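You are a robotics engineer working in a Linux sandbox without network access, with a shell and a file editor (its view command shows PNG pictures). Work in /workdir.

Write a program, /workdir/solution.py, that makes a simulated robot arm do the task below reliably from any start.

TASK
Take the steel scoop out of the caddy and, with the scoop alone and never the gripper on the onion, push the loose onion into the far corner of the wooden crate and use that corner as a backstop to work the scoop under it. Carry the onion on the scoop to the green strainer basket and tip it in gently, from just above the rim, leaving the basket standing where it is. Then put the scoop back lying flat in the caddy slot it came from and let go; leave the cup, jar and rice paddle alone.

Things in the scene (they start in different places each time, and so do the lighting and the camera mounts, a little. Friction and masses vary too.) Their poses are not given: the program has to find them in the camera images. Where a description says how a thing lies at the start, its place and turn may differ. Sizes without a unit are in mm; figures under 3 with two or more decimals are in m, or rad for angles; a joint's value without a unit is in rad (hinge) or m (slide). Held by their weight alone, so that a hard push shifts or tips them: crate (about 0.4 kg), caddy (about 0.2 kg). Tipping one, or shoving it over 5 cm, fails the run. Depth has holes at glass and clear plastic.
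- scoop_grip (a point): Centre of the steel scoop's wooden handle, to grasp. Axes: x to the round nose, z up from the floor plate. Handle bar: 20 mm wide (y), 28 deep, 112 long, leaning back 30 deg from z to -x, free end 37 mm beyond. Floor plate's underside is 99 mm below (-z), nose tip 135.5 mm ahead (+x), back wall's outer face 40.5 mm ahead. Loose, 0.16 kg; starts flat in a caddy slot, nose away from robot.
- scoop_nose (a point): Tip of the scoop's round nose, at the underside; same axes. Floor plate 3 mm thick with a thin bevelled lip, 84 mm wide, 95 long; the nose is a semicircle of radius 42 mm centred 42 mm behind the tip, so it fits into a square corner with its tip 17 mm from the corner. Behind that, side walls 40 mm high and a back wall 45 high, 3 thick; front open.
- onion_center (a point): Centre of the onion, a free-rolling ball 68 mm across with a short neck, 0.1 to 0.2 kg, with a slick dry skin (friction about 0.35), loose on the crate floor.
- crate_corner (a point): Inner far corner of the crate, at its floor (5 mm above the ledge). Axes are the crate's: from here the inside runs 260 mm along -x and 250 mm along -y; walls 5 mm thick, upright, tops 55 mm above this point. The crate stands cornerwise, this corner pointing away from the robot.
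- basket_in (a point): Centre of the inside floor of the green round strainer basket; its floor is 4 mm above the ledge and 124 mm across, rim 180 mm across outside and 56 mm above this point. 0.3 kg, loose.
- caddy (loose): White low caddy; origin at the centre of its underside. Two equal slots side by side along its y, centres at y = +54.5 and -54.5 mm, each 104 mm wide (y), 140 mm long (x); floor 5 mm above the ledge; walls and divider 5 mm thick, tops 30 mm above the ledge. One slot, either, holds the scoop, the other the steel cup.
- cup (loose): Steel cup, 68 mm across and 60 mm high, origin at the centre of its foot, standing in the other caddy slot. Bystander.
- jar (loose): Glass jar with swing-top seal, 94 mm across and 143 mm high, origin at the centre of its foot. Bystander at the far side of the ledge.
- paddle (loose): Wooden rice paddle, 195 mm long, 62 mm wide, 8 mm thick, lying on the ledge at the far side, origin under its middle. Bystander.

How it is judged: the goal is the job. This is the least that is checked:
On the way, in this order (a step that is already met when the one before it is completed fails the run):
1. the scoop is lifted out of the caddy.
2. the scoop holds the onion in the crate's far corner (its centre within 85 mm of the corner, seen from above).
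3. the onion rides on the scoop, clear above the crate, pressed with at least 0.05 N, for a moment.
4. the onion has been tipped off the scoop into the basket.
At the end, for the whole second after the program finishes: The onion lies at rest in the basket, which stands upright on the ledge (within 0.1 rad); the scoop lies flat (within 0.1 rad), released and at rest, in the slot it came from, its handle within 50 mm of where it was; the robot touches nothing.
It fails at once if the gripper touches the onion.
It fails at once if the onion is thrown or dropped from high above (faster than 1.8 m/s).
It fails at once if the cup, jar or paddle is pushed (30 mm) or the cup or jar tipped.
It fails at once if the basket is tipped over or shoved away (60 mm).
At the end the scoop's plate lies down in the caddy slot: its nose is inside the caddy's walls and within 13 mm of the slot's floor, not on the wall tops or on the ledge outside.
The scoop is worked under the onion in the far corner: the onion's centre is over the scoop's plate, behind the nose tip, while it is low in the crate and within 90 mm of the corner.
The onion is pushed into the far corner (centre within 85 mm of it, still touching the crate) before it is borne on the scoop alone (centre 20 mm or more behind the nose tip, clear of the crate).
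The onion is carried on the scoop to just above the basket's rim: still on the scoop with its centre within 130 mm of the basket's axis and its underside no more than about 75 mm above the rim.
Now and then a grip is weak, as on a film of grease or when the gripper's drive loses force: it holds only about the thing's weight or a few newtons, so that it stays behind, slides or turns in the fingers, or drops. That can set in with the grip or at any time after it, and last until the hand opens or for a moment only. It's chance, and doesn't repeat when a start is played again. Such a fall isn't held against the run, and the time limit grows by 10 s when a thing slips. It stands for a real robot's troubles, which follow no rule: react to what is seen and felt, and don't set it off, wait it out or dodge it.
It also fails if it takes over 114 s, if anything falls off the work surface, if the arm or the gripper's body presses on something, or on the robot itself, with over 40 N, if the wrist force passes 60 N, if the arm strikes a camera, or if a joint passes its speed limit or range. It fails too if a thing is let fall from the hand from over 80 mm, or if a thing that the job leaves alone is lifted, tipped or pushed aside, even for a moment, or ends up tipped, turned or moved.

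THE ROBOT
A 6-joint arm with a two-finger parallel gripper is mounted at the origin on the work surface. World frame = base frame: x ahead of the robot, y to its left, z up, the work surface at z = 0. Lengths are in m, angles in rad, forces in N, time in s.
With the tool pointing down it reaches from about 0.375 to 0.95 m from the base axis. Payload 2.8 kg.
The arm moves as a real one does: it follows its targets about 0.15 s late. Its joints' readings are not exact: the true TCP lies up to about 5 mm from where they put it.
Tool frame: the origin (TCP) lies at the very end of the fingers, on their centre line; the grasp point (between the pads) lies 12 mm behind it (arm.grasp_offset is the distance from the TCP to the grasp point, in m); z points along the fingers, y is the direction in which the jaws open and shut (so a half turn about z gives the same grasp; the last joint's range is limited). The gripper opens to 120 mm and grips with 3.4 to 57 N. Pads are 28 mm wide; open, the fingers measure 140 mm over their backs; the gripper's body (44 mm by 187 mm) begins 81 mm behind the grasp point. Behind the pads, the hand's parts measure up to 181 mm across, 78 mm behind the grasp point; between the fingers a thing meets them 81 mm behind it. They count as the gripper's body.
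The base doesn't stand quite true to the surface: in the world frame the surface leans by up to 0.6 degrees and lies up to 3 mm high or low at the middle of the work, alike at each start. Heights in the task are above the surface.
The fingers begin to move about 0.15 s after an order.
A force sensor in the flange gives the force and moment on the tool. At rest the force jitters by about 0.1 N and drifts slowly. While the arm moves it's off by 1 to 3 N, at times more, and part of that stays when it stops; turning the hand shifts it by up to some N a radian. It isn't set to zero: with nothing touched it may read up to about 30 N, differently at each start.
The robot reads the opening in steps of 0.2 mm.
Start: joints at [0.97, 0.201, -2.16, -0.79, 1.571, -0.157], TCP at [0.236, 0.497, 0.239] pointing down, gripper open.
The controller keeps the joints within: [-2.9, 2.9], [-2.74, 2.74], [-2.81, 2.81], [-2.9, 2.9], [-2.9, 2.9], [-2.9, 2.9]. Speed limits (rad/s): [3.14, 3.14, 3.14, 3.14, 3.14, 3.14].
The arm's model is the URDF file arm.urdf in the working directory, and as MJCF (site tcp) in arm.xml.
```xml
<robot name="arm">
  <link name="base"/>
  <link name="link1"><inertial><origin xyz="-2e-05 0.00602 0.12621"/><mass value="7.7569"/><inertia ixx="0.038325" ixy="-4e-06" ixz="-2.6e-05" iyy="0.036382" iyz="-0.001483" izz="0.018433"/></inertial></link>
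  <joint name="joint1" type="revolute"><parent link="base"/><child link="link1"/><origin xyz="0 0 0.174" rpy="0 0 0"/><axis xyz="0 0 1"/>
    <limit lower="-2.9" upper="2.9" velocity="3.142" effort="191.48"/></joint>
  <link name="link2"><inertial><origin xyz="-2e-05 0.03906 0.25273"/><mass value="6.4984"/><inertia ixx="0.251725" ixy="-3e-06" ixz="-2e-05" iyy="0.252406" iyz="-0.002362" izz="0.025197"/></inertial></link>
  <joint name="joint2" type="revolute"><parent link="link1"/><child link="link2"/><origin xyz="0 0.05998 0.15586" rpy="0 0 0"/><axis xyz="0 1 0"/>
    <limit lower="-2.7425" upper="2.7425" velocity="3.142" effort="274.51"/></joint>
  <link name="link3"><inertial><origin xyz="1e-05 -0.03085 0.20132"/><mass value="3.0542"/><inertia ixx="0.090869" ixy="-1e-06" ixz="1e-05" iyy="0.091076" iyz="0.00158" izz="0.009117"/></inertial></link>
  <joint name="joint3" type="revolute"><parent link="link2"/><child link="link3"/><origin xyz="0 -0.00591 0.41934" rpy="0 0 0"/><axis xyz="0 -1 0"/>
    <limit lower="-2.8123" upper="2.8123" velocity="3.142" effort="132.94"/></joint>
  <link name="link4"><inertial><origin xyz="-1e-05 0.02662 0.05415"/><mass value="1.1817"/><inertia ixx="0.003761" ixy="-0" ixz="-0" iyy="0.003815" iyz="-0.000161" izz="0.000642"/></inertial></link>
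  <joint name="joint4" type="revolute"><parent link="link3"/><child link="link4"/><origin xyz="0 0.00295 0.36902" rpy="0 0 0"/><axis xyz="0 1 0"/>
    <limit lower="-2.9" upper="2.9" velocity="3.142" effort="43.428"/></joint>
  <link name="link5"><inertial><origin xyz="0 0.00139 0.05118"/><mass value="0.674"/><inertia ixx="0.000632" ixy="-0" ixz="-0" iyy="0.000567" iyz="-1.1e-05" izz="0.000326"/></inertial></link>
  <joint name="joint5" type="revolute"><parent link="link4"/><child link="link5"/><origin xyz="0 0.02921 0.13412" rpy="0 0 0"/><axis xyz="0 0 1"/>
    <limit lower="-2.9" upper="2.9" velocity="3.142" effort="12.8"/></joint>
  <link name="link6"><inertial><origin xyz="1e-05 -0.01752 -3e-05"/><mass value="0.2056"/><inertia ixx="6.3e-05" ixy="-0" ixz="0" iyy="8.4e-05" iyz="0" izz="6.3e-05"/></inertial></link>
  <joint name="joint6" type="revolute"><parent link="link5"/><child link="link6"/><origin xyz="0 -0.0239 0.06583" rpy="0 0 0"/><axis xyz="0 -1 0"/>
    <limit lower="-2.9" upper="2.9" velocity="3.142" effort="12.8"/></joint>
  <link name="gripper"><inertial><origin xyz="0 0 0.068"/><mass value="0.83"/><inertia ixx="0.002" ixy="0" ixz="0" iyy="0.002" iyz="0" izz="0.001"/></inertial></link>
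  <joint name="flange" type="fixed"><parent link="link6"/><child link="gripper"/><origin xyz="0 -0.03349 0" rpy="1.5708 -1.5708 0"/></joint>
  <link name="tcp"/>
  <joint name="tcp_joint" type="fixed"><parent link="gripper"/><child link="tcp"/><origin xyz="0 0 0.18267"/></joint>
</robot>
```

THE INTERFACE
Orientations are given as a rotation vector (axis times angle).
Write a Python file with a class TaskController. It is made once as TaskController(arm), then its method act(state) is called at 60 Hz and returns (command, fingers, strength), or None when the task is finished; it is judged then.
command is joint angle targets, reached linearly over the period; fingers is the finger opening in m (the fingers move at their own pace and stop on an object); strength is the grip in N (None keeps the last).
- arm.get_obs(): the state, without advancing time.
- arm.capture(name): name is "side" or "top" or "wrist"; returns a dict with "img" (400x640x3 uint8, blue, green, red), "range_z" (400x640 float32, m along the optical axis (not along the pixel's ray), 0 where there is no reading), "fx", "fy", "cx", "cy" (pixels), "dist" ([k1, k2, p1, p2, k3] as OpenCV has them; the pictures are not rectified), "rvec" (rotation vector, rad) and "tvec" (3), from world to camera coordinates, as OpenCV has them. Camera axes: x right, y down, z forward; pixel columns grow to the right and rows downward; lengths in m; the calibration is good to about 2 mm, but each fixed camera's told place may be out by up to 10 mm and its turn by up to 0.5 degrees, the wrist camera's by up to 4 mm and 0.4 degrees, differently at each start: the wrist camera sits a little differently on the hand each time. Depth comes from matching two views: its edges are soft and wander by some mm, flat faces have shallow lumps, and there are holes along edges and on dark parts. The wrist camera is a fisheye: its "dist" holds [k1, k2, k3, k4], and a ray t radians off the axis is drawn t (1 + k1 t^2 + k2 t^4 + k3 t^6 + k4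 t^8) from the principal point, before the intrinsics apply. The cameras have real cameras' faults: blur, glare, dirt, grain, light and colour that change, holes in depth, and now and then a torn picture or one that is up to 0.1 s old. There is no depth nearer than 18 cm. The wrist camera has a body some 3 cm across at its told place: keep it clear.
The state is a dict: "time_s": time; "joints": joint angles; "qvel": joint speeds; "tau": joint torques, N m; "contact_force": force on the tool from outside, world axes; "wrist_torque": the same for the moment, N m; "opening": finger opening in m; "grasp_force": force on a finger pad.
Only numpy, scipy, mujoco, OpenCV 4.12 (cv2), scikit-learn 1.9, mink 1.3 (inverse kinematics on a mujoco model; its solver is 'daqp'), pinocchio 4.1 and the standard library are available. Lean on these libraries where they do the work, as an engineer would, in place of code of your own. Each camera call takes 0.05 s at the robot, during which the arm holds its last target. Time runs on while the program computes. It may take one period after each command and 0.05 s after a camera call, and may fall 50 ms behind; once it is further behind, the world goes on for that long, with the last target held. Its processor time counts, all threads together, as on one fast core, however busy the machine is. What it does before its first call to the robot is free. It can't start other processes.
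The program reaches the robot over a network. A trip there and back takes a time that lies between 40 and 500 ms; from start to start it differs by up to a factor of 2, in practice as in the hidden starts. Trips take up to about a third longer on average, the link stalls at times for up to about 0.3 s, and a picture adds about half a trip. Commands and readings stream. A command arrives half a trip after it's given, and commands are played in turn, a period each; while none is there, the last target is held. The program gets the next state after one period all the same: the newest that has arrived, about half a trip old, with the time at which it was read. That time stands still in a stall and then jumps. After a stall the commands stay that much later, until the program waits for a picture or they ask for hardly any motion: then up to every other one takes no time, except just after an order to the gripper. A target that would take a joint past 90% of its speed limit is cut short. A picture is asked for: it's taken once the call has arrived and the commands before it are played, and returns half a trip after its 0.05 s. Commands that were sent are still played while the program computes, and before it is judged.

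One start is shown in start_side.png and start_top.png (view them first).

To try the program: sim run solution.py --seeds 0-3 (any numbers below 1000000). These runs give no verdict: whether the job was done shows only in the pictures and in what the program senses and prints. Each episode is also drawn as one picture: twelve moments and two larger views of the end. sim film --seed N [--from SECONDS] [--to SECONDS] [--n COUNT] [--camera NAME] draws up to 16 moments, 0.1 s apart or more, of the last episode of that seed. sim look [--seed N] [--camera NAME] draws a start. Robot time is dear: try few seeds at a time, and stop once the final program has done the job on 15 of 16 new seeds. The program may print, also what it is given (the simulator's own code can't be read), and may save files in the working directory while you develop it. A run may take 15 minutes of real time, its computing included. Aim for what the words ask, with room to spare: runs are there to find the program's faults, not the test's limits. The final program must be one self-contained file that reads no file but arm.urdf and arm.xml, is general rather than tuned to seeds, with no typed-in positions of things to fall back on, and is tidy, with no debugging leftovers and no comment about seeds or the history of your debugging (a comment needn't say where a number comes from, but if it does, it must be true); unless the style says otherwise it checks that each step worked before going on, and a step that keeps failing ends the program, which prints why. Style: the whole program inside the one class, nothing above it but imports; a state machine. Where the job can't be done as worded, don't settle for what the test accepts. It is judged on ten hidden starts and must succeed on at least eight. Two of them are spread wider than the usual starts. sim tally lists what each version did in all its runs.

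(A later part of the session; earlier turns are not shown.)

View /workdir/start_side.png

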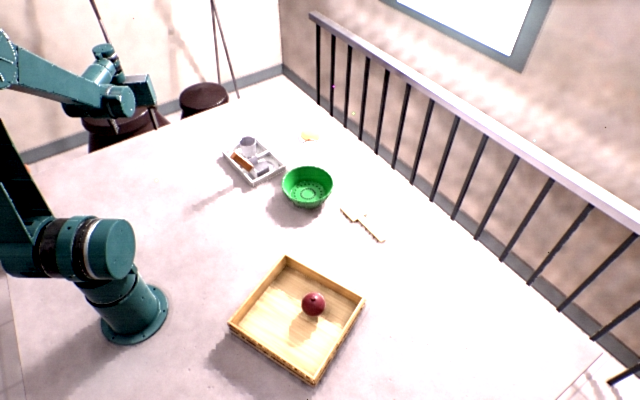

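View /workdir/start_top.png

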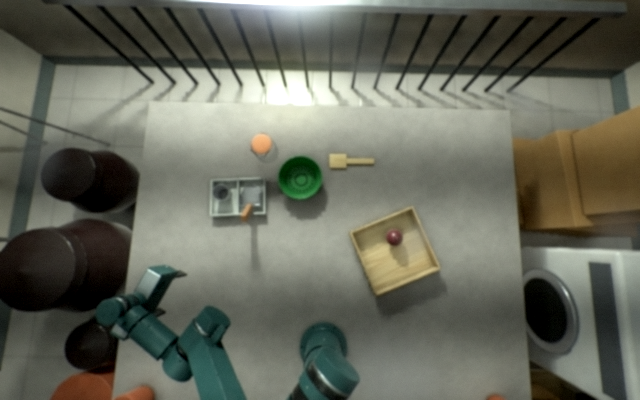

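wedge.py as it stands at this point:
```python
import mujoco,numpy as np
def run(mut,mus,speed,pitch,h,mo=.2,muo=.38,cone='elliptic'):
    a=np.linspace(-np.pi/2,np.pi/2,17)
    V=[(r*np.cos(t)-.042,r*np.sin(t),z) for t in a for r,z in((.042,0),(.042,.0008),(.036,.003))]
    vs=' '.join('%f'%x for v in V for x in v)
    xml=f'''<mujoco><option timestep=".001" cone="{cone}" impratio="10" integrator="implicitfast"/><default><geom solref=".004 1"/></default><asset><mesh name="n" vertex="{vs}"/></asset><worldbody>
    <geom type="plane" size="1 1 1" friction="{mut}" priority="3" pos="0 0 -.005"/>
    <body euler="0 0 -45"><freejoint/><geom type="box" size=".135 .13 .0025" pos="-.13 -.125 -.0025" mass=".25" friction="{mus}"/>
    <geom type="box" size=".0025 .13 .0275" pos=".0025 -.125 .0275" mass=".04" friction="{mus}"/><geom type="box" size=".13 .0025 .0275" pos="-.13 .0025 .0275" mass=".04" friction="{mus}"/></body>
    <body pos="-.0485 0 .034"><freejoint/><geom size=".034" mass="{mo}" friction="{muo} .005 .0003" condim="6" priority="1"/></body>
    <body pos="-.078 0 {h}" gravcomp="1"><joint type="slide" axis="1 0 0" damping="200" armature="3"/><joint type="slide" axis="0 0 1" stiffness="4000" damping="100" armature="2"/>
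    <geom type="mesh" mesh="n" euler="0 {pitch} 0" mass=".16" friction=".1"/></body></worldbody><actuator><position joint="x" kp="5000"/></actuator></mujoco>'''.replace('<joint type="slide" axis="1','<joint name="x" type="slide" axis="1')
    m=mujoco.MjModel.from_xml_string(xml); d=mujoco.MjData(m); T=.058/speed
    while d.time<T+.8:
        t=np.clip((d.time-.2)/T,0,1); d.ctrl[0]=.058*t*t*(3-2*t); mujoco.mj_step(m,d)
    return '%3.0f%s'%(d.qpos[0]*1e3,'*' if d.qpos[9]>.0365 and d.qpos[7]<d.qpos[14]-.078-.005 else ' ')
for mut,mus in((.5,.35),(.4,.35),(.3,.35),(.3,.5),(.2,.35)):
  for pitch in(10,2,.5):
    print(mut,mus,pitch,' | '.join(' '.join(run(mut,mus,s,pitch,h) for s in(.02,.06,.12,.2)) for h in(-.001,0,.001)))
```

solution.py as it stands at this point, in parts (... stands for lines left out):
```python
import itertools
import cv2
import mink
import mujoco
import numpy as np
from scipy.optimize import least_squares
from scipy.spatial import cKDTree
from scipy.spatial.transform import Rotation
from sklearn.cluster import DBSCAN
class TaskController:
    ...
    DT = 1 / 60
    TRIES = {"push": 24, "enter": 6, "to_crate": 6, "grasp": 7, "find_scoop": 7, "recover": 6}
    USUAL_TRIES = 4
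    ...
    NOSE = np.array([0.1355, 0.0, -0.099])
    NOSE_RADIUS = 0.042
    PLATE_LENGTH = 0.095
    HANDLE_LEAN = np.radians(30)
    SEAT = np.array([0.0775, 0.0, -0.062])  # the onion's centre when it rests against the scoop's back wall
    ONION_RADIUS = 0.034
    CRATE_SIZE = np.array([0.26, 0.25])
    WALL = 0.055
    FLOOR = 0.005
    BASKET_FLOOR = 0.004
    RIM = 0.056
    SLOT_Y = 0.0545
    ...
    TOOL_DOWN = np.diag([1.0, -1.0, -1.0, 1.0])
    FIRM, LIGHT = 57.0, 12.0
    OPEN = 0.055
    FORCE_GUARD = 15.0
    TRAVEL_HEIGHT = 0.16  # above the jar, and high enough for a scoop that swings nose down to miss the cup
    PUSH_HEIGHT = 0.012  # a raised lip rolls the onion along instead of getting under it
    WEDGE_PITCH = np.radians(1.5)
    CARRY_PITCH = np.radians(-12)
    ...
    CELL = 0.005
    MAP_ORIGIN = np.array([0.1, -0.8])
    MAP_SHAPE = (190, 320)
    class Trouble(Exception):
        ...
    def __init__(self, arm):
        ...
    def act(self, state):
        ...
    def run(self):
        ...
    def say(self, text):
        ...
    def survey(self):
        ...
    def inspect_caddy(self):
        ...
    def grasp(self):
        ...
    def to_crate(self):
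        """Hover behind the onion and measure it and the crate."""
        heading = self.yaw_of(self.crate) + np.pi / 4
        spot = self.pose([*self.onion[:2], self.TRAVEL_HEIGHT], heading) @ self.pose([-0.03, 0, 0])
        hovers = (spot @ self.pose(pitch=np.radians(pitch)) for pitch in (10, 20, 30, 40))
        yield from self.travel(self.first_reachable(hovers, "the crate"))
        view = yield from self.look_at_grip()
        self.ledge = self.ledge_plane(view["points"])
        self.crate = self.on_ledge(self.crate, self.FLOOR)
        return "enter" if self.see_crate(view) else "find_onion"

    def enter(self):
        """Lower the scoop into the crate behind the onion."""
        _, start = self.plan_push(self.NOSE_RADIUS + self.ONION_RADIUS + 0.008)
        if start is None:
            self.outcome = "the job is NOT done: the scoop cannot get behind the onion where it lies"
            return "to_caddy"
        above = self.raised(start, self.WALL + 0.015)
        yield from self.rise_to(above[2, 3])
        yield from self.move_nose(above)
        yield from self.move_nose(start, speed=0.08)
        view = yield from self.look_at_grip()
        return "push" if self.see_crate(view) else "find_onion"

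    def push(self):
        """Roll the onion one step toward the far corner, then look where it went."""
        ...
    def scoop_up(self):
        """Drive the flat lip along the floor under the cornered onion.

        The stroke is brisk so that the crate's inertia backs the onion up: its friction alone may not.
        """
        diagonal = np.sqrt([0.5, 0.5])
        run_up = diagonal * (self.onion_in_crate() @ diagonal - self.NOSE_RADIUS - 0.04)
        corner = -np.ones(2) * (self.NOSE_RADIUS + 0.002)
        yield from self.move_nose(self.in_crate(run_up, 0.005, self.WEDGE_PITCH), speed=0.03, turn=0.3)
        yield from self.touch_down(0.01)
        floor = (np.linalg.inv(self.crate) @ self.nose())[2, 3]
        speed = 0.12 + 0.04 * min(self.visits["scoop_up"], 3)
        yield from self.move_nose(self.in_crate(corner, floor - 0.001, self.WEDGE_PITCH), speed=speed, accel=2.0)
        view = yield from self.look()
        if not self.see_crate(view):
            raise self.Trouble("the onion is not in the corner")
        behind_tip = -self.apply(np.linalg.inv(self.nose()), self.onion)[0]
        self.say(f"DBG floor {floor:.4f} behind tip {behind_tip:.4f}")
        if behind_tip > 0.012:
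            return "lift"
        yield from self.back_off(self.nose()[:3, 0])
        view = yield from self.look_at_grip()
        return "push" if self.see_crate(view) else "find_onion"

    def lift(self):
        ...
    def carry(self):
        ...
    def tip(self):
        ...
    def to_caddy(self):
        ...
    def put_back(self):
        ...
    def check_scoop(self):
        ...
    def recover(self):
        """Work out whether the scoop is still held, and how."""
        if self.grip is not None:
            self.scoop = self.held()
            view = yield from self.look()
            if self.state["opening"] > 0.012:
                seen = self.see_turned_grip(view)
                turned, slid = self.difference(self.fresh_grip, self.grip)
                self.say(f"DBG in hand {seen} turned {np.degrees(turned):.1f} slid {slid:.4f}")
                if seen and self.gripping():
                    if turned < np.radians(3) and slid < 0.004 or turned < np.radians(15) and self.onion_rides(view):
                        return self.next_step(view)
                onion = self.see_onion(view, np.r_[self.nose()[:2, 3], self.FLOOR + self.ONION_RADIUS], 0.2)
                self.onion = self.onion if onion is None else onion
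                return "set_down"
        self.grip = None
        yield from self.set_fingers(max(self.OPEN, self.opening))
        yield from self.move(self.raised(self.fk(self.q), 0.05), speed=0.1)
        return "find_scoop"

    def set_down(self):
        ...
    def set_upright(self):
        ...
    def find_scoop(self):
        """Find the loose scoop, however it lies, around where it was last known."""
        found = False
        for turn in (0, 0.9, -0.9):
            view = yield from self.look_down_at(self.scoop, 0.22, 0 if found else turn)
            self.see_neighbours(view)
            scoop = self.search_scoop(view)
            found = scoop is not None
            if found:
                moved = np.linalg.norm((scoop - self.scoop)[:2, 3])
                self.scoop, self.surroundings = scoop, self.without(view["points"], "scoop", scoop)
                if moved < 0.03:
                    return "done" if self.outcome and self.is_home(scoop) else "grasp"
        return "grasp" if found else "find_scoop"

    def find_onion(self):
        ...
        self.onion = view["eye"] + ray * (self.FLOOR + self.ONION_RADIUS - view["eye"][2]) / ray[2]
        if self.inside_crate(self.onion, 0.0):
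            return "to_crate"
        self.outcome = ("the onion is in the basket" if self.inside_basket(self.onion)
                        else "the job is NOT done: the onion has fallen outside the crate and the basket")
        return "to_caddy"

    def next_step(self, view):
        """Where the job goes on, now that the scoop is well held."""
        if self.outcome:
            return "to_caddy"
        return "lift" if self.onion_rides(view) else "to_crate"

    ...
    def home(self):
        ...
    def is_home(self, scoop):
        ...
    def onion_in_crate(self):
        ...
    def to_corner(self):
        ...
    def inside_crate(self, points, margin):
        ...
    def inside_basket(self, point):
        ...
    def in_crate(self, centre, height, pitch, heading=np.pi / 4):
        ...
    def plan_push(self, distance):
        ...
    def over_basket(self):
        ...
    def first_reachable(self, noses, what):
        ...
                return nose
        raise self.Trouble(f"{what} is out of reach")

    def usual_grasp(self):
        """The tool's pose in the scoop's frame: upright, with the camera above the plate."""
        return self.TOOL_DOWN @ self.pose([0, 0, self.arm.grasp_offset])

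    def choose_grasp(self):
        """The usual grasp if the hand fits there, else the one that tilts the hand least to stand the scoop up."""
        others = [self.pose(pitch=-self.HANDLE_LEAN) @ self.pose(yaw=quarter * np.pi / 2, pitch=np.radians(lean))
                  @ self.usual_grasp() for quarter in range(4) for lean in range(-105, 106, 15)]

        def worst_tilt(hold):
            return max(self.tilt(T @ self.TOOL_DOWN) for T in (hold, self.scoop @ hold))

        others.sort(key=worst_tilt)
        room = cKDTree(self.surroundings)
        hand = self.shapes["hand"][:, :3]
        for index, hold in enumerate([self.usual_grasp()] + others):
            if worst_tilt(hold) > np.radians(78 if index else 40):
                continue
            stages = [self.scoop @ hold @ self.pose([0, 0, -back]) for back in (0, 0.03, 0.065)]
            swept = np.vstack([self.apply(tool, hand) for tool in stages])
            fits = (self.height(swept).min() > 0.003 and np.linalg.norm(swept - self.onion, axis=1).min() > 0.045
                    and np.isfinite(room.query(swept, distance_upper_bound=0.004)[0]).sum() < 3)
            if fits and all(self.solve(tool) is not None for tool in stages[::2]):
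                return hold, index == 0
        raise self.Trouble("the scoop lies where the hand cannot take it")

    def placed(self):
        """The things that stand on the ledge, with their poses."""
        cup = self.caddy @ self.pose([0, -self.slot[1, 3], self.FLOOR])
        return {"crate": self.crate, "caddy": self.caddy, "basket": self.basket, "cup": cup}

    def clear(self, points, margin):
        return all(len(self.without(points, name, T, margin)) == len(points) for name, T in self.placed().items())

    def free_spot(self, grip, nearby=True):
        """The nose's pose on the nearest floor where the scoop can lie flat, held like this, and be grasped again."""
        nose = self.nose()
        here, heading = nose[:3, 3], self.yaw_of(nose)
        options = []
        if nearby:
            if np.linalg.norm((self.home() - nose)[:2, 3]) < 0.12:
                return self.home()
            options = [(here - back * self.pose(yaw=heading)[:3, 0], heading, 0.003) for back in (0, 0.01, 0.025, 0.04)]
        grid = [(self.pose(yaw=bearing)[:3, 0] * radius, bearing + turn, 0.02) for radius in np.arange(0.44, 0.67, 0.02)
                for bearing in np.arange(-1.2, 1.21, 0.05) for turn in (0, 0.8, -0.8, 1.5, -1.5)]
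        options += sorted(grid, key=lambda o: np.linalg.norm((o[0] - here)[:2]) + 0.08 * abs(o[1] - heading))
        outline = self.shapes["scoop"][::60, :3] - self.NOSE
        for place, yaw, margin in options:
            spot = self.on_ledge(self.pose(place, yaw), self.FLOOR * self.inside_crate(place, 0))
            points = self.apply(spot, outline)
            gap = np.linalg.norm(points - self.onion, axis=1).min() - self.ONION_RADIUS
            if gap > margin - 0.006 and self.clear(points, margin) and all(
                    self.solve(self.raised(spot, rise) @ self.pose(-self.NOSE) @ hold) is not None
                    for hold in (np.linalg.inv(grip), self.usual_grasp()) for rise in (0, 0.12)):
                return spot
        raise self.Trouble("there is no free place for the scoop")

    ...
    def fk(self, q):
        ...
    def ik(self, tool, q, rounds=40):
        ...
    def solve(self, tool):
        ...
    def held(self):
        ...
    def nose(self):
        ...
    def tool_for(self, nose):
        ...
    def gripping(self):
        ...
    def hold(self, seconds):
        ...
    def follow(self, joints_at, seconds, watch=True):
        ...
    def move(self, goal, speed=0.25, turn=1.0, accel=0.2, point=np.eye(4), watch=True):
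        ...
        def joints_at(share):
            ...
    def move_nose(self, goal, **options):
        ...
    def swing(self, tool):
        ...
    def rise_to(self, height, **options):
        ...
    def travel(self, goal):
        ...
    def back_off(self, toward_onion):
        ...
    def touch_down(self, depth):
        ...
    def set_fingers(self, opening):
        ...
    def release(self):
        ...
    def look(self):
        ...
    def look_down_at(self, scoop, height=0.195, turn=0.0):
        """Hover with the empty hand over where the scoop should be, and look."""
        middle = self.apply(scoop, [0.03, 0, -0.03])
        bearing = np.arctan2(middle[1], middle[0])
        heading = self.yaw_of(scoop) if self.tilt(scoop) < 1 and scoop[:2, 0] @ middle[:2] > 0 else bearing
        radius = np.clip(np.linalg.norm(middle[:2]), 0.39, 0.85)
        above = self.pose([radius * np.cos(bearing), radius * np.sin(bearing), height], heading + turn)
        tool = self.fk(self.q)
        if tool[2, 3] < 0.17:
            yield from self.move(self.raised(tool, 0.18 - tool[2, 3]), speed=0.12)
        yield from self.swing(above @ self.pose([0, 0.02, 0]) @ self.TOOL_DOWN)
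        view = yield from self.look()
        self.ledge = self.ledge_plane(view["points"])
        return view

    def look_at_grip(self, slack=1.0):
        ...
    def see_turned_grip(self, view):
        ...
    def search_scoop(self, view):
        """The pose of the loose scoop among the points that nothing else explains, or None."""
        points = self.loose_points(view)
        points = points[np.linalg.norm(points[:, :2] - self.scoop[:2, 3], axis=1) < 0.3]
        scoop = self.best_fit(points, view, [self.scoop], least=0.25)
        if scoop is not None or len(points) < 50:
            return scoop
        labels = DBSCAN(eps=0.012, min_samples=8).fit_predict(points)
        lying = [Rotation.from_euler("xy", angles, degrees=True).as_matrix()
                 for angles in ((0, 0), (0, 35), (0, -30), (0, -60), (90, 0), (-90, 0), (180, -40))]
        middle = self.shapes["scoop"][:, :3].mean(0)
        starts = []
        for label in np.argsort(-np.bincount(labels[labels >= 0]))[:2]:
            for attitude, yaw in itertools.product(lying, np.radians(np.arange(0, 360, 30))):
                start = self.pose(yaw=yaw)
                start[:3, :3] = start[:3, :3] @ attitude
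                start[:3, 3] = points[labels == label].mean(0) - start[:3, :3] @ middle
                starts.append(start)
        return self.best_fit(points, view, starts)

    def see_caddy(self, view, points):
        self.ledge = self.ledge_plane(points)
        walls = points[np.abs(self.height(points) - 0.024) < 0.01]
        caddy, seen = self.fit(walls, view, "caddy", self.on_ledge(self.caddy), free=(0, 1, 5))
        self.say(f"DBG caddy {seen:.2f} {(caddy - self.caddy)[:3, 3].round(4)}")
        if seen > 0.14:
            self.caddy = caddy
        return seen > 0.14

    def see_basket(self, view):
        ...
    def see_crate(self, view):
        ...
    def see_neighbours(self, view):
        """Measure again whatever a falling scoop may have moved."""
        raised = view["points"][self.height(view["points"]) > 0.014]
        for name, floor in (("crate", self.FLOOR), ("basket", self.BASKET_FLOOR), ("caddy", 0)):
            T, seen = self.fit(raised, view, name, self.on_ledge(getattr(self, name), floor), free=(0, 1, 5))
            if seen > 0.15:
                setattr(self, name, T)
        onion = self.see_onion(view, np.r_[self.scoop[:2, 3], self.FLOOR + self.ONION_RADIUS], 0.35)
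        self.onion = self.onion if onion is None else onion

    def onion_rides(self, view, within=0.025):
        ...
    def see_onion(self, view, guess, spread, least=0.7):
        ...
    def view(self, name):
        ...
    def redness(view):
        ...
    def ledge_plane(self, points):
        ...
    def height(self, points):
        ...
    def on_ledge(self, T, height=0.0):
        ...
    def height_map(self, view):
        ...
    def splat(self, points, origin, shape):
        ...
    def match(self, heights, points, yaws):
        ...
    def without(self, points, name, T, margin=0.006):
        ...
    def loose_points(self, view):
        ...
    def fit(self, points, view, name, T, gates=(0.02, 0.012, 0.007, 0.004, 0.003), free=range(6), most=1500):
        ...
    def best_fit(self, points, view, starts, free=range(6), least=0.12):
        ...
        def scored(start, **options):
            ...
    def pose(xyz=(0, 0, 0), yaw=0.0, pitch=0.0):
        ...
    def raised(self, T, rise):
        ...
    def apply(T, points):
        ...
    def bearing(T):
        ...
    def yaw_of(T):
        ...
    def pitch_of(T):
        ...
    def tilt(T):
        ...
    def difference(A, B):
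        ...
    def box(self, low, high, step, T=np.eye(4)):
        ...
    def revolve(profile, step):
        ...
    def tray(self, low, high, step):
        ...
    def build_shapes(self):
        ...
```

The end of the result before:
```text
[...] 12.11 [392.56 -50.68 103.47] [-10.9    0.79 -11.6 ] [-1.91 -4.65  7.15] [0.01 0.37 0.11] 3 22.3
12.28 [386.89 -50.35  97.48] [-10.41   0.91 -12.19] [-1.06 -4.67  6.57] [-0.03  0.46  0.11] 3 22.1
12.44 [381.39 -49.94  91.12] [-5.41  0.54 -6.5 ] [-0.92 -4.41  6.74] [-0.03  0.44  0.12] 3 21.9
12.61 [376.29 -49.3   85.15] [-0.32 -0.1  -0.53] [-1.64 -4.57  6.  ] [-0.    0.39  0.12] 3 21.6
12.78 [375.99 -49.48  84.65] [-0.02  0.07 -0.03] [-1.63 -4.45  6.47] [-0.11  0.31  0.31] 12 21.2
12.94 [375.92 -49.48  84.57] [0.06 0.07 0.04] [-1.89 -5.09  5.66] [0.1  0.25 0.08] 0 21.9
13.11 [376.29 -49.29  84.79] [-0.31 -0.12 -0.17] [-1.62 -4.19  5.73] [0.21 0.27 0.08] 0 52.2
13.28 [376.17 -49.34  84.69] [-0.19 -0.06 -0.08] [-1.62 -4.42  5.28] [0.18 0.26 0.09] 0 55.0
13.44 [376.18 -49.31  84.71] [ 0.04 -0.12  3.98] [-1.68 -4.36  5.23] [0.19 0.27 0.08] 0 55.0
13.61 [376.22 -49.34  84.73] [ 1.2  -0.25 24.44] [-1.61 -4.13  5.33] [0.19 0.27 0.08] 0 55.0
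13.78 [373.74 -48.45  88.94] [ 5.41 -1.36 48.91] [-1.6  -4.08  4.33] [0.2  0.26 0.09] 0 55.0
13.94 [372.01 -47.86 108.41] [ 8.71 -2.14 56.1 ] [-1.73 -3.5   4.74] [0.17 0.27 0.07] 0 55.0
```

```bash
cd /workdir; python - <<'E'
s=open('solution.py').read()
def rep(a,b):
    global s
    assert s.count(a)==1,a
    s=s.replace(a,b)
rep("""                seen = self.see_turned_grip(view)
                turned""","""                self.see_neighbours(view)
                seen = self.see_turned_grip(view)
                turned""")
rep("""                onion = self.see_onion(view, np.r_[self.nose()[:2, 3], self.FLOOR + self.ONION_RADIUS], 0.2)
                self.onion = self.onion if onion is None else onion
""","")
rep("""        raised = view["points"][self.height""","""        self.ledge = self.ledge_plane(view["points"])
        raised = view["points"][self.height""")
rep('"""Measure again whatever a falling scoop may have moved."""','"""Measure again whatever a slipping scoop may have moved."""')
rep("""            options = [(here - back * self.pose(yaw=heading)[:3, 0], heading, 0.003) for back in (0, 0.01, 0.025, 0.04)]""",
"""            margin = 0.003 if self.height(here) < 0.03 else 0.012
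            options = [(here - back * self.pose(yaw=heading)[:3, 0], heading, margin) for back in (0, 0.01, 0.025, 0.04)]""")
rep("""        view = yield from self.look_at_grip()
        return "push" if self.see_crate(view) else "find_onion"

    def push""","""        return (yield from self.check_onion())

    def push""")
rep("""        view = yield from self.look_at_grip()
        if not self.see_crate(view):
            return "find_onion"
        # The onion's neck can keep it a little way out of the corner.
        return "scoop_up" if self.to_corner() < (0.012 if step > 0.02 else 0.02) else "push"
""","""        # After a push all the way, the onion's neck may be what keeps it a little out of the corner.
        return (yield from self.check_onion(near=0.012 if step > 0.02 else 0.02))
""")
rep("""        speed = 0.12 + 0.04 * min(self.visits["scoop_up"], 3)
""","")
rep("speed=speed, accel=2.0","speed=0.16, accel=2.0")
rep("""        if behind_tip > 0.012:
            return "lift"
        yield from self.back_off(self.nose()[:3, 0])
        view = yield from self.look_at_grip()
        return "push" if self.see_crate(view) else "find_onion"
""","""        if behind_tip < 0.002:
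            yield from self.back_off(self.nose()[:3, 0])
            return (yield from self.check_onion())
        if behind_tip < 0.018:  # the crate gave way a little: follow it
            yield from self.move_nose(self.in_crate(corner, floor + 0.001, self.WEDGE_PITCH), speed=0.03)
        return "lift"
""")
rep("""    def next_step(self, view):""","""    def check_onion(self, near=0.012):
        \"\"\"Look at the onion ahead of the scoop: is it in the corner yet?\"\"\"
        view = yield from self.look_at_grip()
        if not self.see_crate(view):
            return "find_onion"
        return "scoop_up" if self.to_corner() < near else "push"

    def next_step(self, view):""")
a=s.index("        labels = DBSCAN"); b=s.index("    def see_caddy")
s=s[:a]+'''        labels = DBSCAN(eps=0.02, min_samples=8).fit_predict(points)
        starts = []
        for label in np.argsort(-np.bincount(labels[labels >= 0]))[:2]:
            middle = points[labels == label].mean(0)
            for (roll, pitch), yaw in itertools.product(self.LYING, range(0, 360, 30)):
                start = np.eye(4)
                start[:3, :3] = Rotation.from_euler("xyz", [roll, pitch, yaw], degrees=True).as_matrix()
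                start[:3, 3] = middle - self.apparent_middle(start[:3, :3], view["eye"] - middle)
                starts.append(start)
        return self.best_fit(points, view, starts) if starts else None

    def apparent_middle(self, attitude, to_eye):
        """The mean of the points that a scoop lying this way would show above the floor, from its origin."""
        shape = self.shapes["scoop"][::5]
        points, normals = shape[:, :3] @ attitude.T, shape[:, 3:] @ attitude.T
        rise = points[:, 2] - points[:, 2].min()
        weights = np.maximum(normals @ to_eye, 0) * (rise > 0.01) / (np.linalg.norm(to_eye) - rise) ** 2
        return np.average(points, 0, weights)

'''+s[b:]
rep("""    SEAT =""","""    LYING = ((0, 0), (0, 35), (0, -30), (0, -60), (90, 0), (-90, 0), (180, -40))  # roll and pitch of a fallen scoop
    SEAT =""")
open('solution.py','w').write(s)
E
cat > drop.py <<'E'
from solution import *
import pickle,glob,time,sys,show
L,_,_=pickle.load(open(glob.glob('data/6db8*')[0],'rb')); shot0=L[4][1]; K=L[4][3]
RAY=show.rays(shot0,'wrist')
class A:
    grasp_offset=.0115
    def capture(a,n): return a.shot
arm=A(); c=TaskController(arm); c.state={'time_s':0}; c.posture=np.array([0.97, 0.201, -2.16, -0.79, 1.571, -0.157]); c.q=c.posture
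c.say=lambda t:None
Rc=Rotation.from_rotvec(np.ravel(shot0['rvec'])).as_matrix().T; Tc=np.eye(4); Tc[:3,:3]=Rc; Tc[:3,3]=-Rc@np.ravel(shot0['tvec']); MOUNT=np.linalg.inv(c.fk(L[4][2]['joints']))@Tc
def bx(lo,hi,x=''):
    lo,hi=np.array(lo),np.array(hi); return '<geom type="box" pos="%f %f %f" size="%f %f %f" %s/>'%(*((lo+hi)/2),*((hi-lo)/2),x)
def tray(lo,hi):
    (x0,y0,z0),(x1,y1,z1),t=lo,hi,.005
    return bx((x0,y0,z0-t),(x1,y1,z0))+bx((x0-t,y0-t,z0-t),(x0,y1+t,z1))+bx((x1,y0-t,z0-t),(x1+t,y1+t,z1))+bx((x0,y0-t,z0-t),(x1,y0,z1))+bx((x0,y1,z0-t),(x1,y1+t,z1))
def body(T,g,free=False): return '<body pos="%f %f %f" euler="0 0 %f">%s%s</body>'%(*T[:3,3],c.yaw_of(T),'<freejoint/>'*free,g)
c.ledge=np.zeros(3); P0={'crate':c.on_ledge(K['crate'],.005),'basket':c.on_ledge(K['basket'],.004),'caddy':c.on_ledge(K['caddy'])}; c.slot=K['slot']
bask='<geom type="cylinder" size=".066 .002" pos="0 0 -.002"/>'+''.join(f'<body euler="0 0 {a}"><geom type="box" pos=".076 0 .028" euler="0 .405 0" size=".002 .012 .0305"/></body>' for a in np.arange(24)*np.pi/12)
D='density="3000"'
sc=bx((.0405,-.042,-.099),(.0935,.042,-.096),D)+f'<geom type="cylinder" size=".042 .0015" pos=".0935 0 -.0975" {D}/>'+bx((.0405,-.042,-.096),(.0435,.042,-.054),D)+bx((.0435,.039,-.096),(.0935,.042,-.059),D)+bx((.0435,-.042,-.096),(.0935,-.039,-.059),D)+'<body euler="0 -.5236 0">'+bx((-.014,-.01,-.075),(.014,.01,.037),'density="700"')+'</body>'
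on=c.apply(P0['crate'],[-.09,-.09,.034])
m=mujoco.MjModel.from_xml_string(f'<mujoco><compiler angle="radian"/><option timestep=".001"/><default><geom friction=".4" solref=".004 1"/></default><worldbody><geom type="plane" size="2 2 1"/>{body(np.eye(4),sc,True)}{body(P0["crate"],tray((-.26,-.25,0),(0,0,.055)))}{body(P0["basket"],bask)}'
 +body(P0['caddy'],tray((-.07,-.1065,.005),(.07,.1065,.03))+bx((-.07,-.0025,0),(.07,.0025,.03))+f'<geom type="cylinder" size=".034 .005" pos="0 {-c.slot[1,3]} .01"/>'+''.join(f'<body pos="0 {-c.slot[1,3]} .035" euler="0 0 {a}"><geom type="box" pos=".033 0 0" size=".001 .007 .03"/></body>' for a in np.arange(16)*np.pi/8))+'<geom size=".034" pos="%f %f %f"/></worldbody></mujoco>'%tuple(on))
d=mujoco.MjData(m); rng=np.random.default_rng(int(sys.argv[1]))
def render(tool):
    T=tool@MOUNT; v=RAY[:290,100:540].reshape(-1,3)@T[:3,:3].T; n=len(v); g=np.zeros(n,np.int32); ds=np.zeros(n)
    try: mujoco.mj_multiRay(m,d,T[:3,3].copy(),v.ravel(),None,1,-1,g,ds,None,n,5)
    except TypeError: mujoco.mj_multiRay(m,d,T[:3,3].copy(),v.ravel(),None,1,-1,g,ds,n,5)
    z=np.zeros((400,640),np.float32); z[:290,100:540]=cv2.GaussianBlur(ds.reshape(290,440),(0,0),.5); z+=rng.normal(0,.0007,z.shape)*(z>0); z[(z<.18)|(shot0['range_z']==0)]=0
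    arm.shot=dict(shot0,range_z=z,img=0*shot0['img']+100,rvec=Rotation.from_matrix(T[:3,:3].T).as_rotvec(),tvec=-T[:3,:3].T@T[:3,3]); return c.view('wrist')
tally={}
for it in range(int(sys.argv[2])):
    for k in P0: setattr(c,k,P0[k])
    c.onion=on; b=rng.uniform(-.6,.7); r=rng.uniform(.38,.58); mujoco.mj_resetData(m,d)
    S=c.pose([r*np.cos(b),r*np.sin(b),rng.uniform(.23,.26)],b+rng.normal(0,.2),rng.uniform(.2,.8)); d.qpos[:3]=S[:3,3]; d.qpos[3:7]=Rotation.from_matrix(S[:3,:3]).as_quat(scalar_first=True)
    d.qvel[:2]=np.array([-np.sin(b),np.cos(b)])*rng.uniform(-.4,.4); d.qvel[4]=rng.uniform(0,3)
    for i in range(2500): mujoco.mj_step(m,d)
    G=np.eye(4); G[:3,3]=d.qpos[:3]; G[:3,:3]=Rotation.from_quat(d.qpos[3:7],scalar_first=True).as_matrix()
    c.scoop=S; c.grip=None; c.outcome=None; c.q=c.solve(c.raised(c.pose([.45,0,.24]),0)@c.TOOL_DOWN); n=[0]
    def look():
        n[0]+=1; yield from (); return render(c.fk(c.q))
    c.look=look; c.state={'time_s':0,'contact_force':np.zeros(3)}
    g=c.find_scoop(); t=time.process_time()
    try:
        while 1: next(g)
    except StopIteration as e: res=e.value
    except c.Trouble as e: res=str(e)
    a,dd=c.difference(G,c.scoop); out=res
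    if res=='grasp':
        out='ok' if a<.1 and dd<.005 else 'WRONG'
        try:
            h,u=c.choose_grasp(); out+=' usual' if u else ' askew'
            if not u: c.grip=np.linalg.inv(h); c.q=c.solve(c.scoop@h); c.free_spot(c.grip,False)
        except c.Trouble as e: out+=' '+str(e)
    print(it,'up',G[2,:3].round(2),'z %.3f'%G[2,3],'looks',n[0],'err %.0f %.0f'%(np.degrees(a),dd*1e3),out,'%.1f'%(time.process_time()-t)); tally[out]=tally.get(out,0)+1
print(tally)
E
python drop.py 0 30
```

```text
0 up [0.87 0.   0.5 ] z 0.014 looks 3 err 0 0 ok the scoop lies where the hand cannot take it 3.5
1 up [0.87 0.   0.5 ] z 0.014 looks 2 err 0 0 ok the scoop lies where the hand cannot take it 1.9
2 up [ 0.87 -0.    0.5 ] z 0.014 looks 3 err 0 0 ok the scoop lies where the hand cannot take it 3.5
3 up [0.87 0.   0.5 ] z 0.014 looks 3 err 0 0 ok the scoop lies where the hand cannot take it 4.9
4 up [ 0.87 -0.    0.5 ] z 0.014 looks 2 err 0 0 ok the scoop lies where the hand cannot take it 2.2
5 up [0.87 0.   0.5 ] z 0.014 looks 3 err 0 1 find_scoop 3.2
6 up [ 0.87 -0.    0.5 ] z 0.014 looks 2 err 0 0 ok the scoop lies where the hand cannot take it 2.1
7 up [ 0.87 -0.    0.5 ] z 0.014 looks 2 err 0 0 ok the scoop lies where the hand cannot take it 2.2
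8 up [0.87 0.   0.5 ] z 0.019 looks 2 err 0 0 ok the scoop lies where the hand cannot take it 1.6
9 up [0.   0.97 0.24] z 0.070 looks 2 err 0 0 ok the scoop lies where the hand cannot take it 1.8
10 up [0.87 0.   0.5 ] z 0.014 looks 2 err 0 0 ok the scoop lies where the hand cannot take it 2.1
11 up [0.87 0.   0.5 ] z 0.014 looks 2 err 0 0 ok the scoop lies where the hand cannot take it 2.1
12 up [0. 0. 1.] z 0.104 looks 2 err 1 1 ok askew 2.0
13 up [ 0.87 -0.    0.5 ] z 0.014 looks 2 err 0 0 ok the scoop lies where the hand cannot take it 2.0
14 up [0.   0.97 0.24] z 0.069 looks 2 err 0 0 ok askew 2.2
15 up [0. 0. 1.] z 0.099 looks 1 err 0 0 ok usual 1.6
16 up [0.87 0.   0.5 ] z 0.014 looks 2 err 0 0 ok the scoop lies where the hand cannot take it 2.2
17 up [ 0.87 -0.    0.5 ] z 0.014 looks 2 err 0 0 ok the scoop lies where the hand cannot take it 2.1
18 up [0.38 0.01 0.93] z 0.120 looks 2 err 0 0 ok usual 2.1
19 up [0.87 0.   0.5 ] z 0.014 looks 2 err 0 0 ok the scoop lies where the hand cannot take it 2.2
20 up [0.87 0.   0.5 ] z 0.014 looks 3 err 0 0 ok the scoop lies where the hand cannot take it 3.0
21 up [ 0. -0.  1.] z 0.104 looks 3 err 1 1 ok usual 2.9
22 up [0.87 0.   0.5 ] z 0.014 looks 2 err 0 0 ok the scoop lies where the hand cannot take it 2.2
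23 up [ 0. -0.  1.] z 0.103 looks 2 err 1 1 ok usual 2.1
24 up [0.87 0.   0.5 ] z 0.014 looks 2 err 0 0 ok the scoop lies where the hand cannot take it 1.9
25 up [0.87 0.   0.5 ] z 0.014 looks 3 err 0 0 ok the scoop lies where the hand cannot take it 2.7
26 up [0.   0.88 0.48] z 0.090 looks 2 err 0 0 ok askew there is no free place for the scoop 4.7
27 up [ 0.87 -0.    0.5 ] z 0.014 looks 2 err 0 0 ok the scoop lies where the hand cannot take it 2.3
28 up [0.87 0.   0.5 ] z 0.014 looks 3 err 0 0 ok the scoop lies where the hand cannot take it 3.4
29 up [0.87 0.   0.5 ] z 0.014 looks 3 err 0 0 ok the scoop lies where the hand cannot take it 2.7
{'ok the scoop lies where the hand cannot take it': 22, 'find_scoop': 1, 'ok askew': 2, 'ok usual': 4, 'ok askew there is no free place for the scoop': 1}
```

```bash
cd /workdir; python - <<'E'
s=open('solution.py').read()
a=s.index("    def choose_grasp"); b=s.index("    def placed")
s=s[:a]+'''    def choose_grasp(self):
        """The tool's pose in the scoop's frame, and whether that is the usual grasp.

        If the hand does not fit there, it is the grasp that tilts the hand least, both now and with the scoop upright.
        """
        def tilts(hold):
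            return np.array([self.tilt(T @ self.TOOL_DOWN) for T in (self.scoop @ hold, hold)])

        others = [self.pose(pitch=-self.HANDLE_LEAN) @ self.pose(yaw=quarter * np.pi / 2, pitch=np.radians(lean))
                  @ self.usual_grasp() for quarter in range(4) for lean in range(-105, 121, 15)]
        others = sorted((hold for hold in others if tilts(hold).max() < np.radians(78)),
                        key=lambda hold: tilts(hold) ** 2 @ [2.5, 1])
        options = [(self.usual_grasp(), True)] if self.tilt(self.scoop) < np.radians(40) else []
        options += [(hold @ self.pose([0, 0, -shallower]), False) for hold in others for shallower in (0, 0.003, 0.007)]
        room = cKDTree(self.surroundings)
        for hold, usual in options:
            stages = [self.scoop @ hold @ self.pose([0, 0, -back]) for back in (0, 0.03, 0.065)]
            swept = np.vstack([self.apply(tool, self.shapes["hand"][:, :3]) for tool in stages])
            if ((self.height(swept) - self.FLOOR * self.inside_crate(swept, 0)).min() > 0.004
                    and np.linalg.norm(swept - self.onion, axis=1).min() > self.ONION_RADIUS + 0.015
                    and np.isfinite(room.query(swept, distance_upper_bound=0.003)[0]).sum() < 3
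                    and all(self.solve(tool) is not None for tool in stages[::2])):
                return hold, usual
        raise self.Trouble("the scoop lies where the hand cannot take it")

'''+s[b:]
open('solution.py','w').write(s)
E
sed -i "s/if not u: c.grip/if not u: out+=' %d/%d'%tuple(np.degrees([c.tilt(c.scoop@h@c.TOOL_DOWN),c.tilt(h@c.TOOL_DOWN)])); c.grip/; s/'z %.3f'%G\[2,3\]/G[:3,3].round(3),'yaw %.0f'%np.degrees(c.yaw_of(G)-c.bearing(G))/" drop.py; export OMP_NUM_THREADS=1 OPENBLAS_NUM_THREADS=1; for i in 0 1 2; do python drop.py $i 30 > d$i.txt & done; wait; cat d0.txt; grep -hvE "ok (usual|askew [0-9/]+) [0-9]" d1.txt d2.txt
```

```text
0 up [0.87 0.   0.5 ] z 0.014 looks 3 err 0 0 ok the scoop lies where the hand cannot take it 2.7
1 up [0.87 0.   0.5 ] z 0.014 looks 2 err 0 0 ok askew there is no free place for the scoop 2.9
2 up [ 0.87 -0.    0.5 ] z 0.014 looks 3 err 0 0 ok askew there is no free place for the scoop 4.3
3 up [0.87 0.   0.5 ] z 0.014 looks 3 err 0 0 ok askew there is no free place for the scoop 5.7
4 up [ 0.87 -0.    0.5 ] z 0.014 looks 2 err 0 0 ok askew there is no free place for the scoop 3.2
5 up [0.87 0.   0.5 ] z 0.014 looks 3 err 0 1 find_scoop 2.3
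6 up [ 0.87 -0.    0.5 ] z 0.014 looks 2 err 0 0 ok the scoop lies where the hand cannot take it 1.7
7 up [ 0.87 -0.    0.5 ] z 0.014 looks 2 err 0 0 ok askew 1.8
8 up [0.87 0.   0.5 ] z 0.019 looks 2 err 0 0 ok askew 1.2
9 up [0.   0.97 0.24] z 0.070 looks 2 err 0 0 ok the scoop lies where the hand cannot take it 1.3
10 up [0.87 0.   0.5 ] z 0.014 looks 2 err 0 0 ok askew 1.6
11 up [0.87 0.   0.5 ] z 0.014 looks 2 err 0 0 ok the scoop lies where the hand cannot take it 1.7
12 up [0. 0. 1.] z 0.104 looks 2 err 1 1 ok askew 1.5
13 up [ 0.87 -0.    0.5 ] z 0.014 looks 2 err 0 0 ok the scoop lies where the hand cannot take it 1.4
14 up [0.   0.97 0.24] z 0.069 looks 2 err 0 0 ok askew 1.7
15 up [0. 0. 1.] z 0.099 looks 1 err 0 0 ok usual 1.4
16 up [0.87 0.   0.5 ] z 0.014 looks 2 err 0 0 ok askew there is no free place for the scoop 3.4
17 up [ 0.87 -0.    0.5 ] z 0.014 looks 2 err 0 0 ok askew there is no free place for the scoop 3.4
18 up [0.38 0.01 0.93] z 0.120 looks 2 err 0 0 ok usual 1.6
19 up [0.87 0.   0.5 ] z 0.014 looks 2 err 0 0 ok askew there is no free place for the scoop 3.4
20 up [0.87 0.   0.5 ] z 0.014 looks 3 err 0 0 ok askew there is no free place for the scoop 3.8
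21 up [ 0. -0.  1.] z 0.104 looks 3 err 1 1 ok usual 2.3
22 up [0.87 0.   0.5 ] z 0.014 looks 2 err 0 0 ok the scoop lies where the hand cannot take it 1.7
23 up [ 0. -0.  1.] z 0.103 looks 2 err 1 1 ok usual 1.6
24 up [0.87 0.   0.5 ] z 0.014 looks 2 err 0 0 ok the scoop lies where the hand cannot take it 1.4
25 up [0.87 0.   0.5 ] z 0.014 looks 3 err 0 0 ok the scoop lies where the hand cannot take it 1.9
26 up [0.   0.88 0.48] z 0.090 looks 2 err 0 0 ok askew there is no free place for the scoop 4.5
27 up [ 0.87 -0.    0.5 ] z 0.014 looks 2 err 0 0 ok the scoop lies where the hand cannot take it 2.0
28 up [0.87 0.   0.5 ] z 0.014 looks 3 err 0 0 ok the scoop lies where the hand cannot take it 2.6
29 up [0.87 0.   0.5 ] z 0.014 looks 3 err 0 0 ok the scoop lies where the hand cannot take it 1.7
{'ok the scoop lies where the hand cannot take it': 11, 'ok askew there is no free place for the scoop': 9, 'find_scoop': 1, 'ok askew': 5, 'ok usual': 4}
0 up [0.87 0.   0.5 ] z 0.014 looks 2 err 0 0 ok askew 1.0
1 up [ 0.  1. -0.] z 0.047 looks 2 err 0 1 ok the scoop lies where the hand cannot take it 1.8
2 up [ 0.87 -0.    0.5 ] z 0.014 looks 2 err 0 0 ok askew 1.7
3 up [0.87 0.   0.5 ] z 0.014 looks 3 err 0 0 ok askew there is no free place for the scoop 4.0
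4 up [0.87 0.   0.5 ] z 0.014 looks 2 err 0 0 ok the scoop lies where the hand cannot take it 1.7
5 up [ 0. -1. -0.] z 0.042 looks 3 err 0 1 ok the scoop lies where the hand cannot take it 2.7
6 up [ 0. -0.  1.] z 0.104 looks 3 err 0 0 ok askew 1.8
7 up [0.87 0.   0.5 ] z 0.019 looks 2 err 0 0 ok askew 1.0
8 up [0.95 0.   0.3 ] z 0.022 looks 2 err 0 0 ok askew 1.6
9 up [ 0. -1. -0.] z 0.042 looks 2 err 0 0 ok askew there is no free place for the scoop 5.1
10 up [ 0. -0.  1.] z 0.104 looks 2 err 1 2 ok askew 1.4
11 up [0.87 0.   0.5 ] z 0.019 looks 2 err 0 0 ok askew 1.4
12 up [ 0. -0.  1.] z 0.104 looks 2 err 1 1 ok askew 1.1
13 up [ 0.87 -0.    0.5 ] z 0.014 looks 3 err 2 3 find_scoop 2.9
14 up [ 0. -1. -0.] z 0.042 looks 3 err 1 1 find_scoop 3.0
15 up [ 0.87 -0.    0.5 ] z 0.014 looks 3 err 0 0 ok askew 2.9
16 up [0.87 0.   0.5 ] z 0.014 looks 3 err 0 1 find_scoop 2.7
18 up [0.87 0.   0.5 ] z 0.014 looks 2 err 0 0 ok the scoop lies where the hand cannot take it 1.7
19 up [ 0.87 -0.    0.5 ] z 0.014 looks 2 err 0 0 ok askew there is no free place for the scoop 3.5
20 up [ 0. -0.  1.] z 0.104 looks 2 err 0 1 ok askew 1.3
21 up [0.87 0.   0.5 ] z 0.014 looks 3 err 0 0 ok askew 2.0
22 up [0.48 0.48 0.74] z 0.079 looks 2 err 0 0 ok askew 1.1
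23 up [ 0. -1. -0.] z 0.042 looks 2 err 0 0 ok askew there is no free place for the scoop 5.5
26 up [0.87 0.   0.5 ] z 0.014 looks 2 err 0 0 ok the scoop lies where the hand cannot take it 1.7
27 up [0.87 0.   0.5 ] z 0.014 looks 2 err 0 0 ok the scoop lies where the hand cannot take it 1.5
28 up [0.87 0.   0.5 ] z 0.014 looks 2 err 0 0 ok askew 1.4
29 up [ 0.87 -0.    0.5 ] z 0.014 looks 2 err 0 0 ok askew 1.7
{'ok askew': 14, 'ok the scoop lies where the hand cannot take it': 6, 'ok askew there is no free place for the scoop': 4, 'find_scoop': 3, 'ok usual': 3}
0 up [0.87 0.   0.5 ] z 0.014 looks 3 err 0 0 ok the scoop lies where the hand cannot take it 1.9
1 up [0.87 0.   0.5 ] z 0.014 looks 3 err 0 0 ok askew 2.0
2 up [ 0.  1. -0.] z 0.042 looks 2 err 0 3 ok askew there is no free place for the scoop 4.4
3 up [ 0. -1. -0.] z 0.042 looks 3 err 1 5 ok the scoop lies where the hand cannot take it 2.8
4 up [ 0.87 -0.    0.5 ] z 0.014 looks 3 err 0 0 ok askew there is no free place for the scoop 4.1
5 up [ 0.87 -0.    0.5 ] z 0.014 looks 3 err 0 0 ok askew 2.6
7 up [ 0.87 -0.    0.5 ] z 0.014 looks 3 err 0 0 ok the scoop lies where the hand cannot take it 2.2
8 up [ 0.  1. -0.] z 0.047 looks 2 err 0 0 ok askew 1.9
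10 up [ 0.87 -0.    0.5 ] z 0.014 looks 2 err 0 0 ok askew there is no free place for the scoop 3.2
11 up [ 0.87 -0.    0.5 ] z 0.014 looks 3 err 0 0 ok askew 3.1
12 up [0.87 0.   0.5 ] z 0.014 looks 2 err 0 0 ok the scoop lies where the hand cannot take it 2.1
13 up [ 0.87 -0.    0.5 ] z 0.014 looks 2 err 0 0 ok askew there is no free place for the scoop 3.4
14 up [0.87 0.   0.5 ] z 0.014 looks 3 err 0 0 ok askew there is no free place for the scoop 3.5
15 up [0.87 0.   0.5 ] z 0.014 looks 3 err 0 0 ok the scoop lies where the hand cannot take it 1.8
16 up [0.87 0.   0.5 ] z 0.014 looks 2 err 0 0 ok the scoop lies where the hand cannot take it 1.6
18 up [0.87 0.   0.5 ] z 0.014 looks 3 err 0 0 ok the scoop lies where the hand cannot take it 3.1
19 up [0.87 0.   0.5 ] z 0.014 looks 3 err 0 0 ok the scoop lies where the hand cannot take it 2.2
20 up [-0.69 -0.   -0.72] z 0.024 looks 3 err 0 0 ok the scoop lies where the hand cannot take it 2.0
21 up [0.87 0.   0.5 ] z 0.014 looks 3 err 0 0 ok the scoop lies where the hand cannot take it 1.2
22 up [ 0.87 -0.    0.5 ] z 0.014 looks 3 err 0 0 ok the scoop lies where the hand cannot take it 1.9
23 up [ 0.87 -0.    0.5 ] z 0.014 looks 2 err 0 0 ok askew 1.6
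24 up [0.87 0.   0.5 ] z 0.014 looks 2 err 0 0 ok askew there is no free place for the scoop 3.3
25 up [ 0.87 -0.    0.5 ] z 0.019 looks 2 err 0 0 ok askew there is no free place for the scoop 2.7
26 up [ 0.87 -0.    0.5 ] z 0.014 looks 3 err 0 0 ok askew there is no free place for the scoop 4.4
27 up [0.87 0.   0.5 ] z 0.014 looks 2 err 0 0 ok the scoop lies where the hand cannot take it 1.3
28 up [0.87 0.   0.5 ] z 0.014 looks 3 err 0 0 ok askew there is no free place for the scoop 3.3
29 up [0.87 0.   0.5 ] z 0.014 looks 3 err 0 0 ok askew 2.4
{'ok the scoop lies where the hand cannot take it': 12, 'ok askew': 6, 'ok askew there is no free place for the scoop': 9, 'ok usual': 3}
sed: -e expression #1, char 40: unknown option to 's'
```

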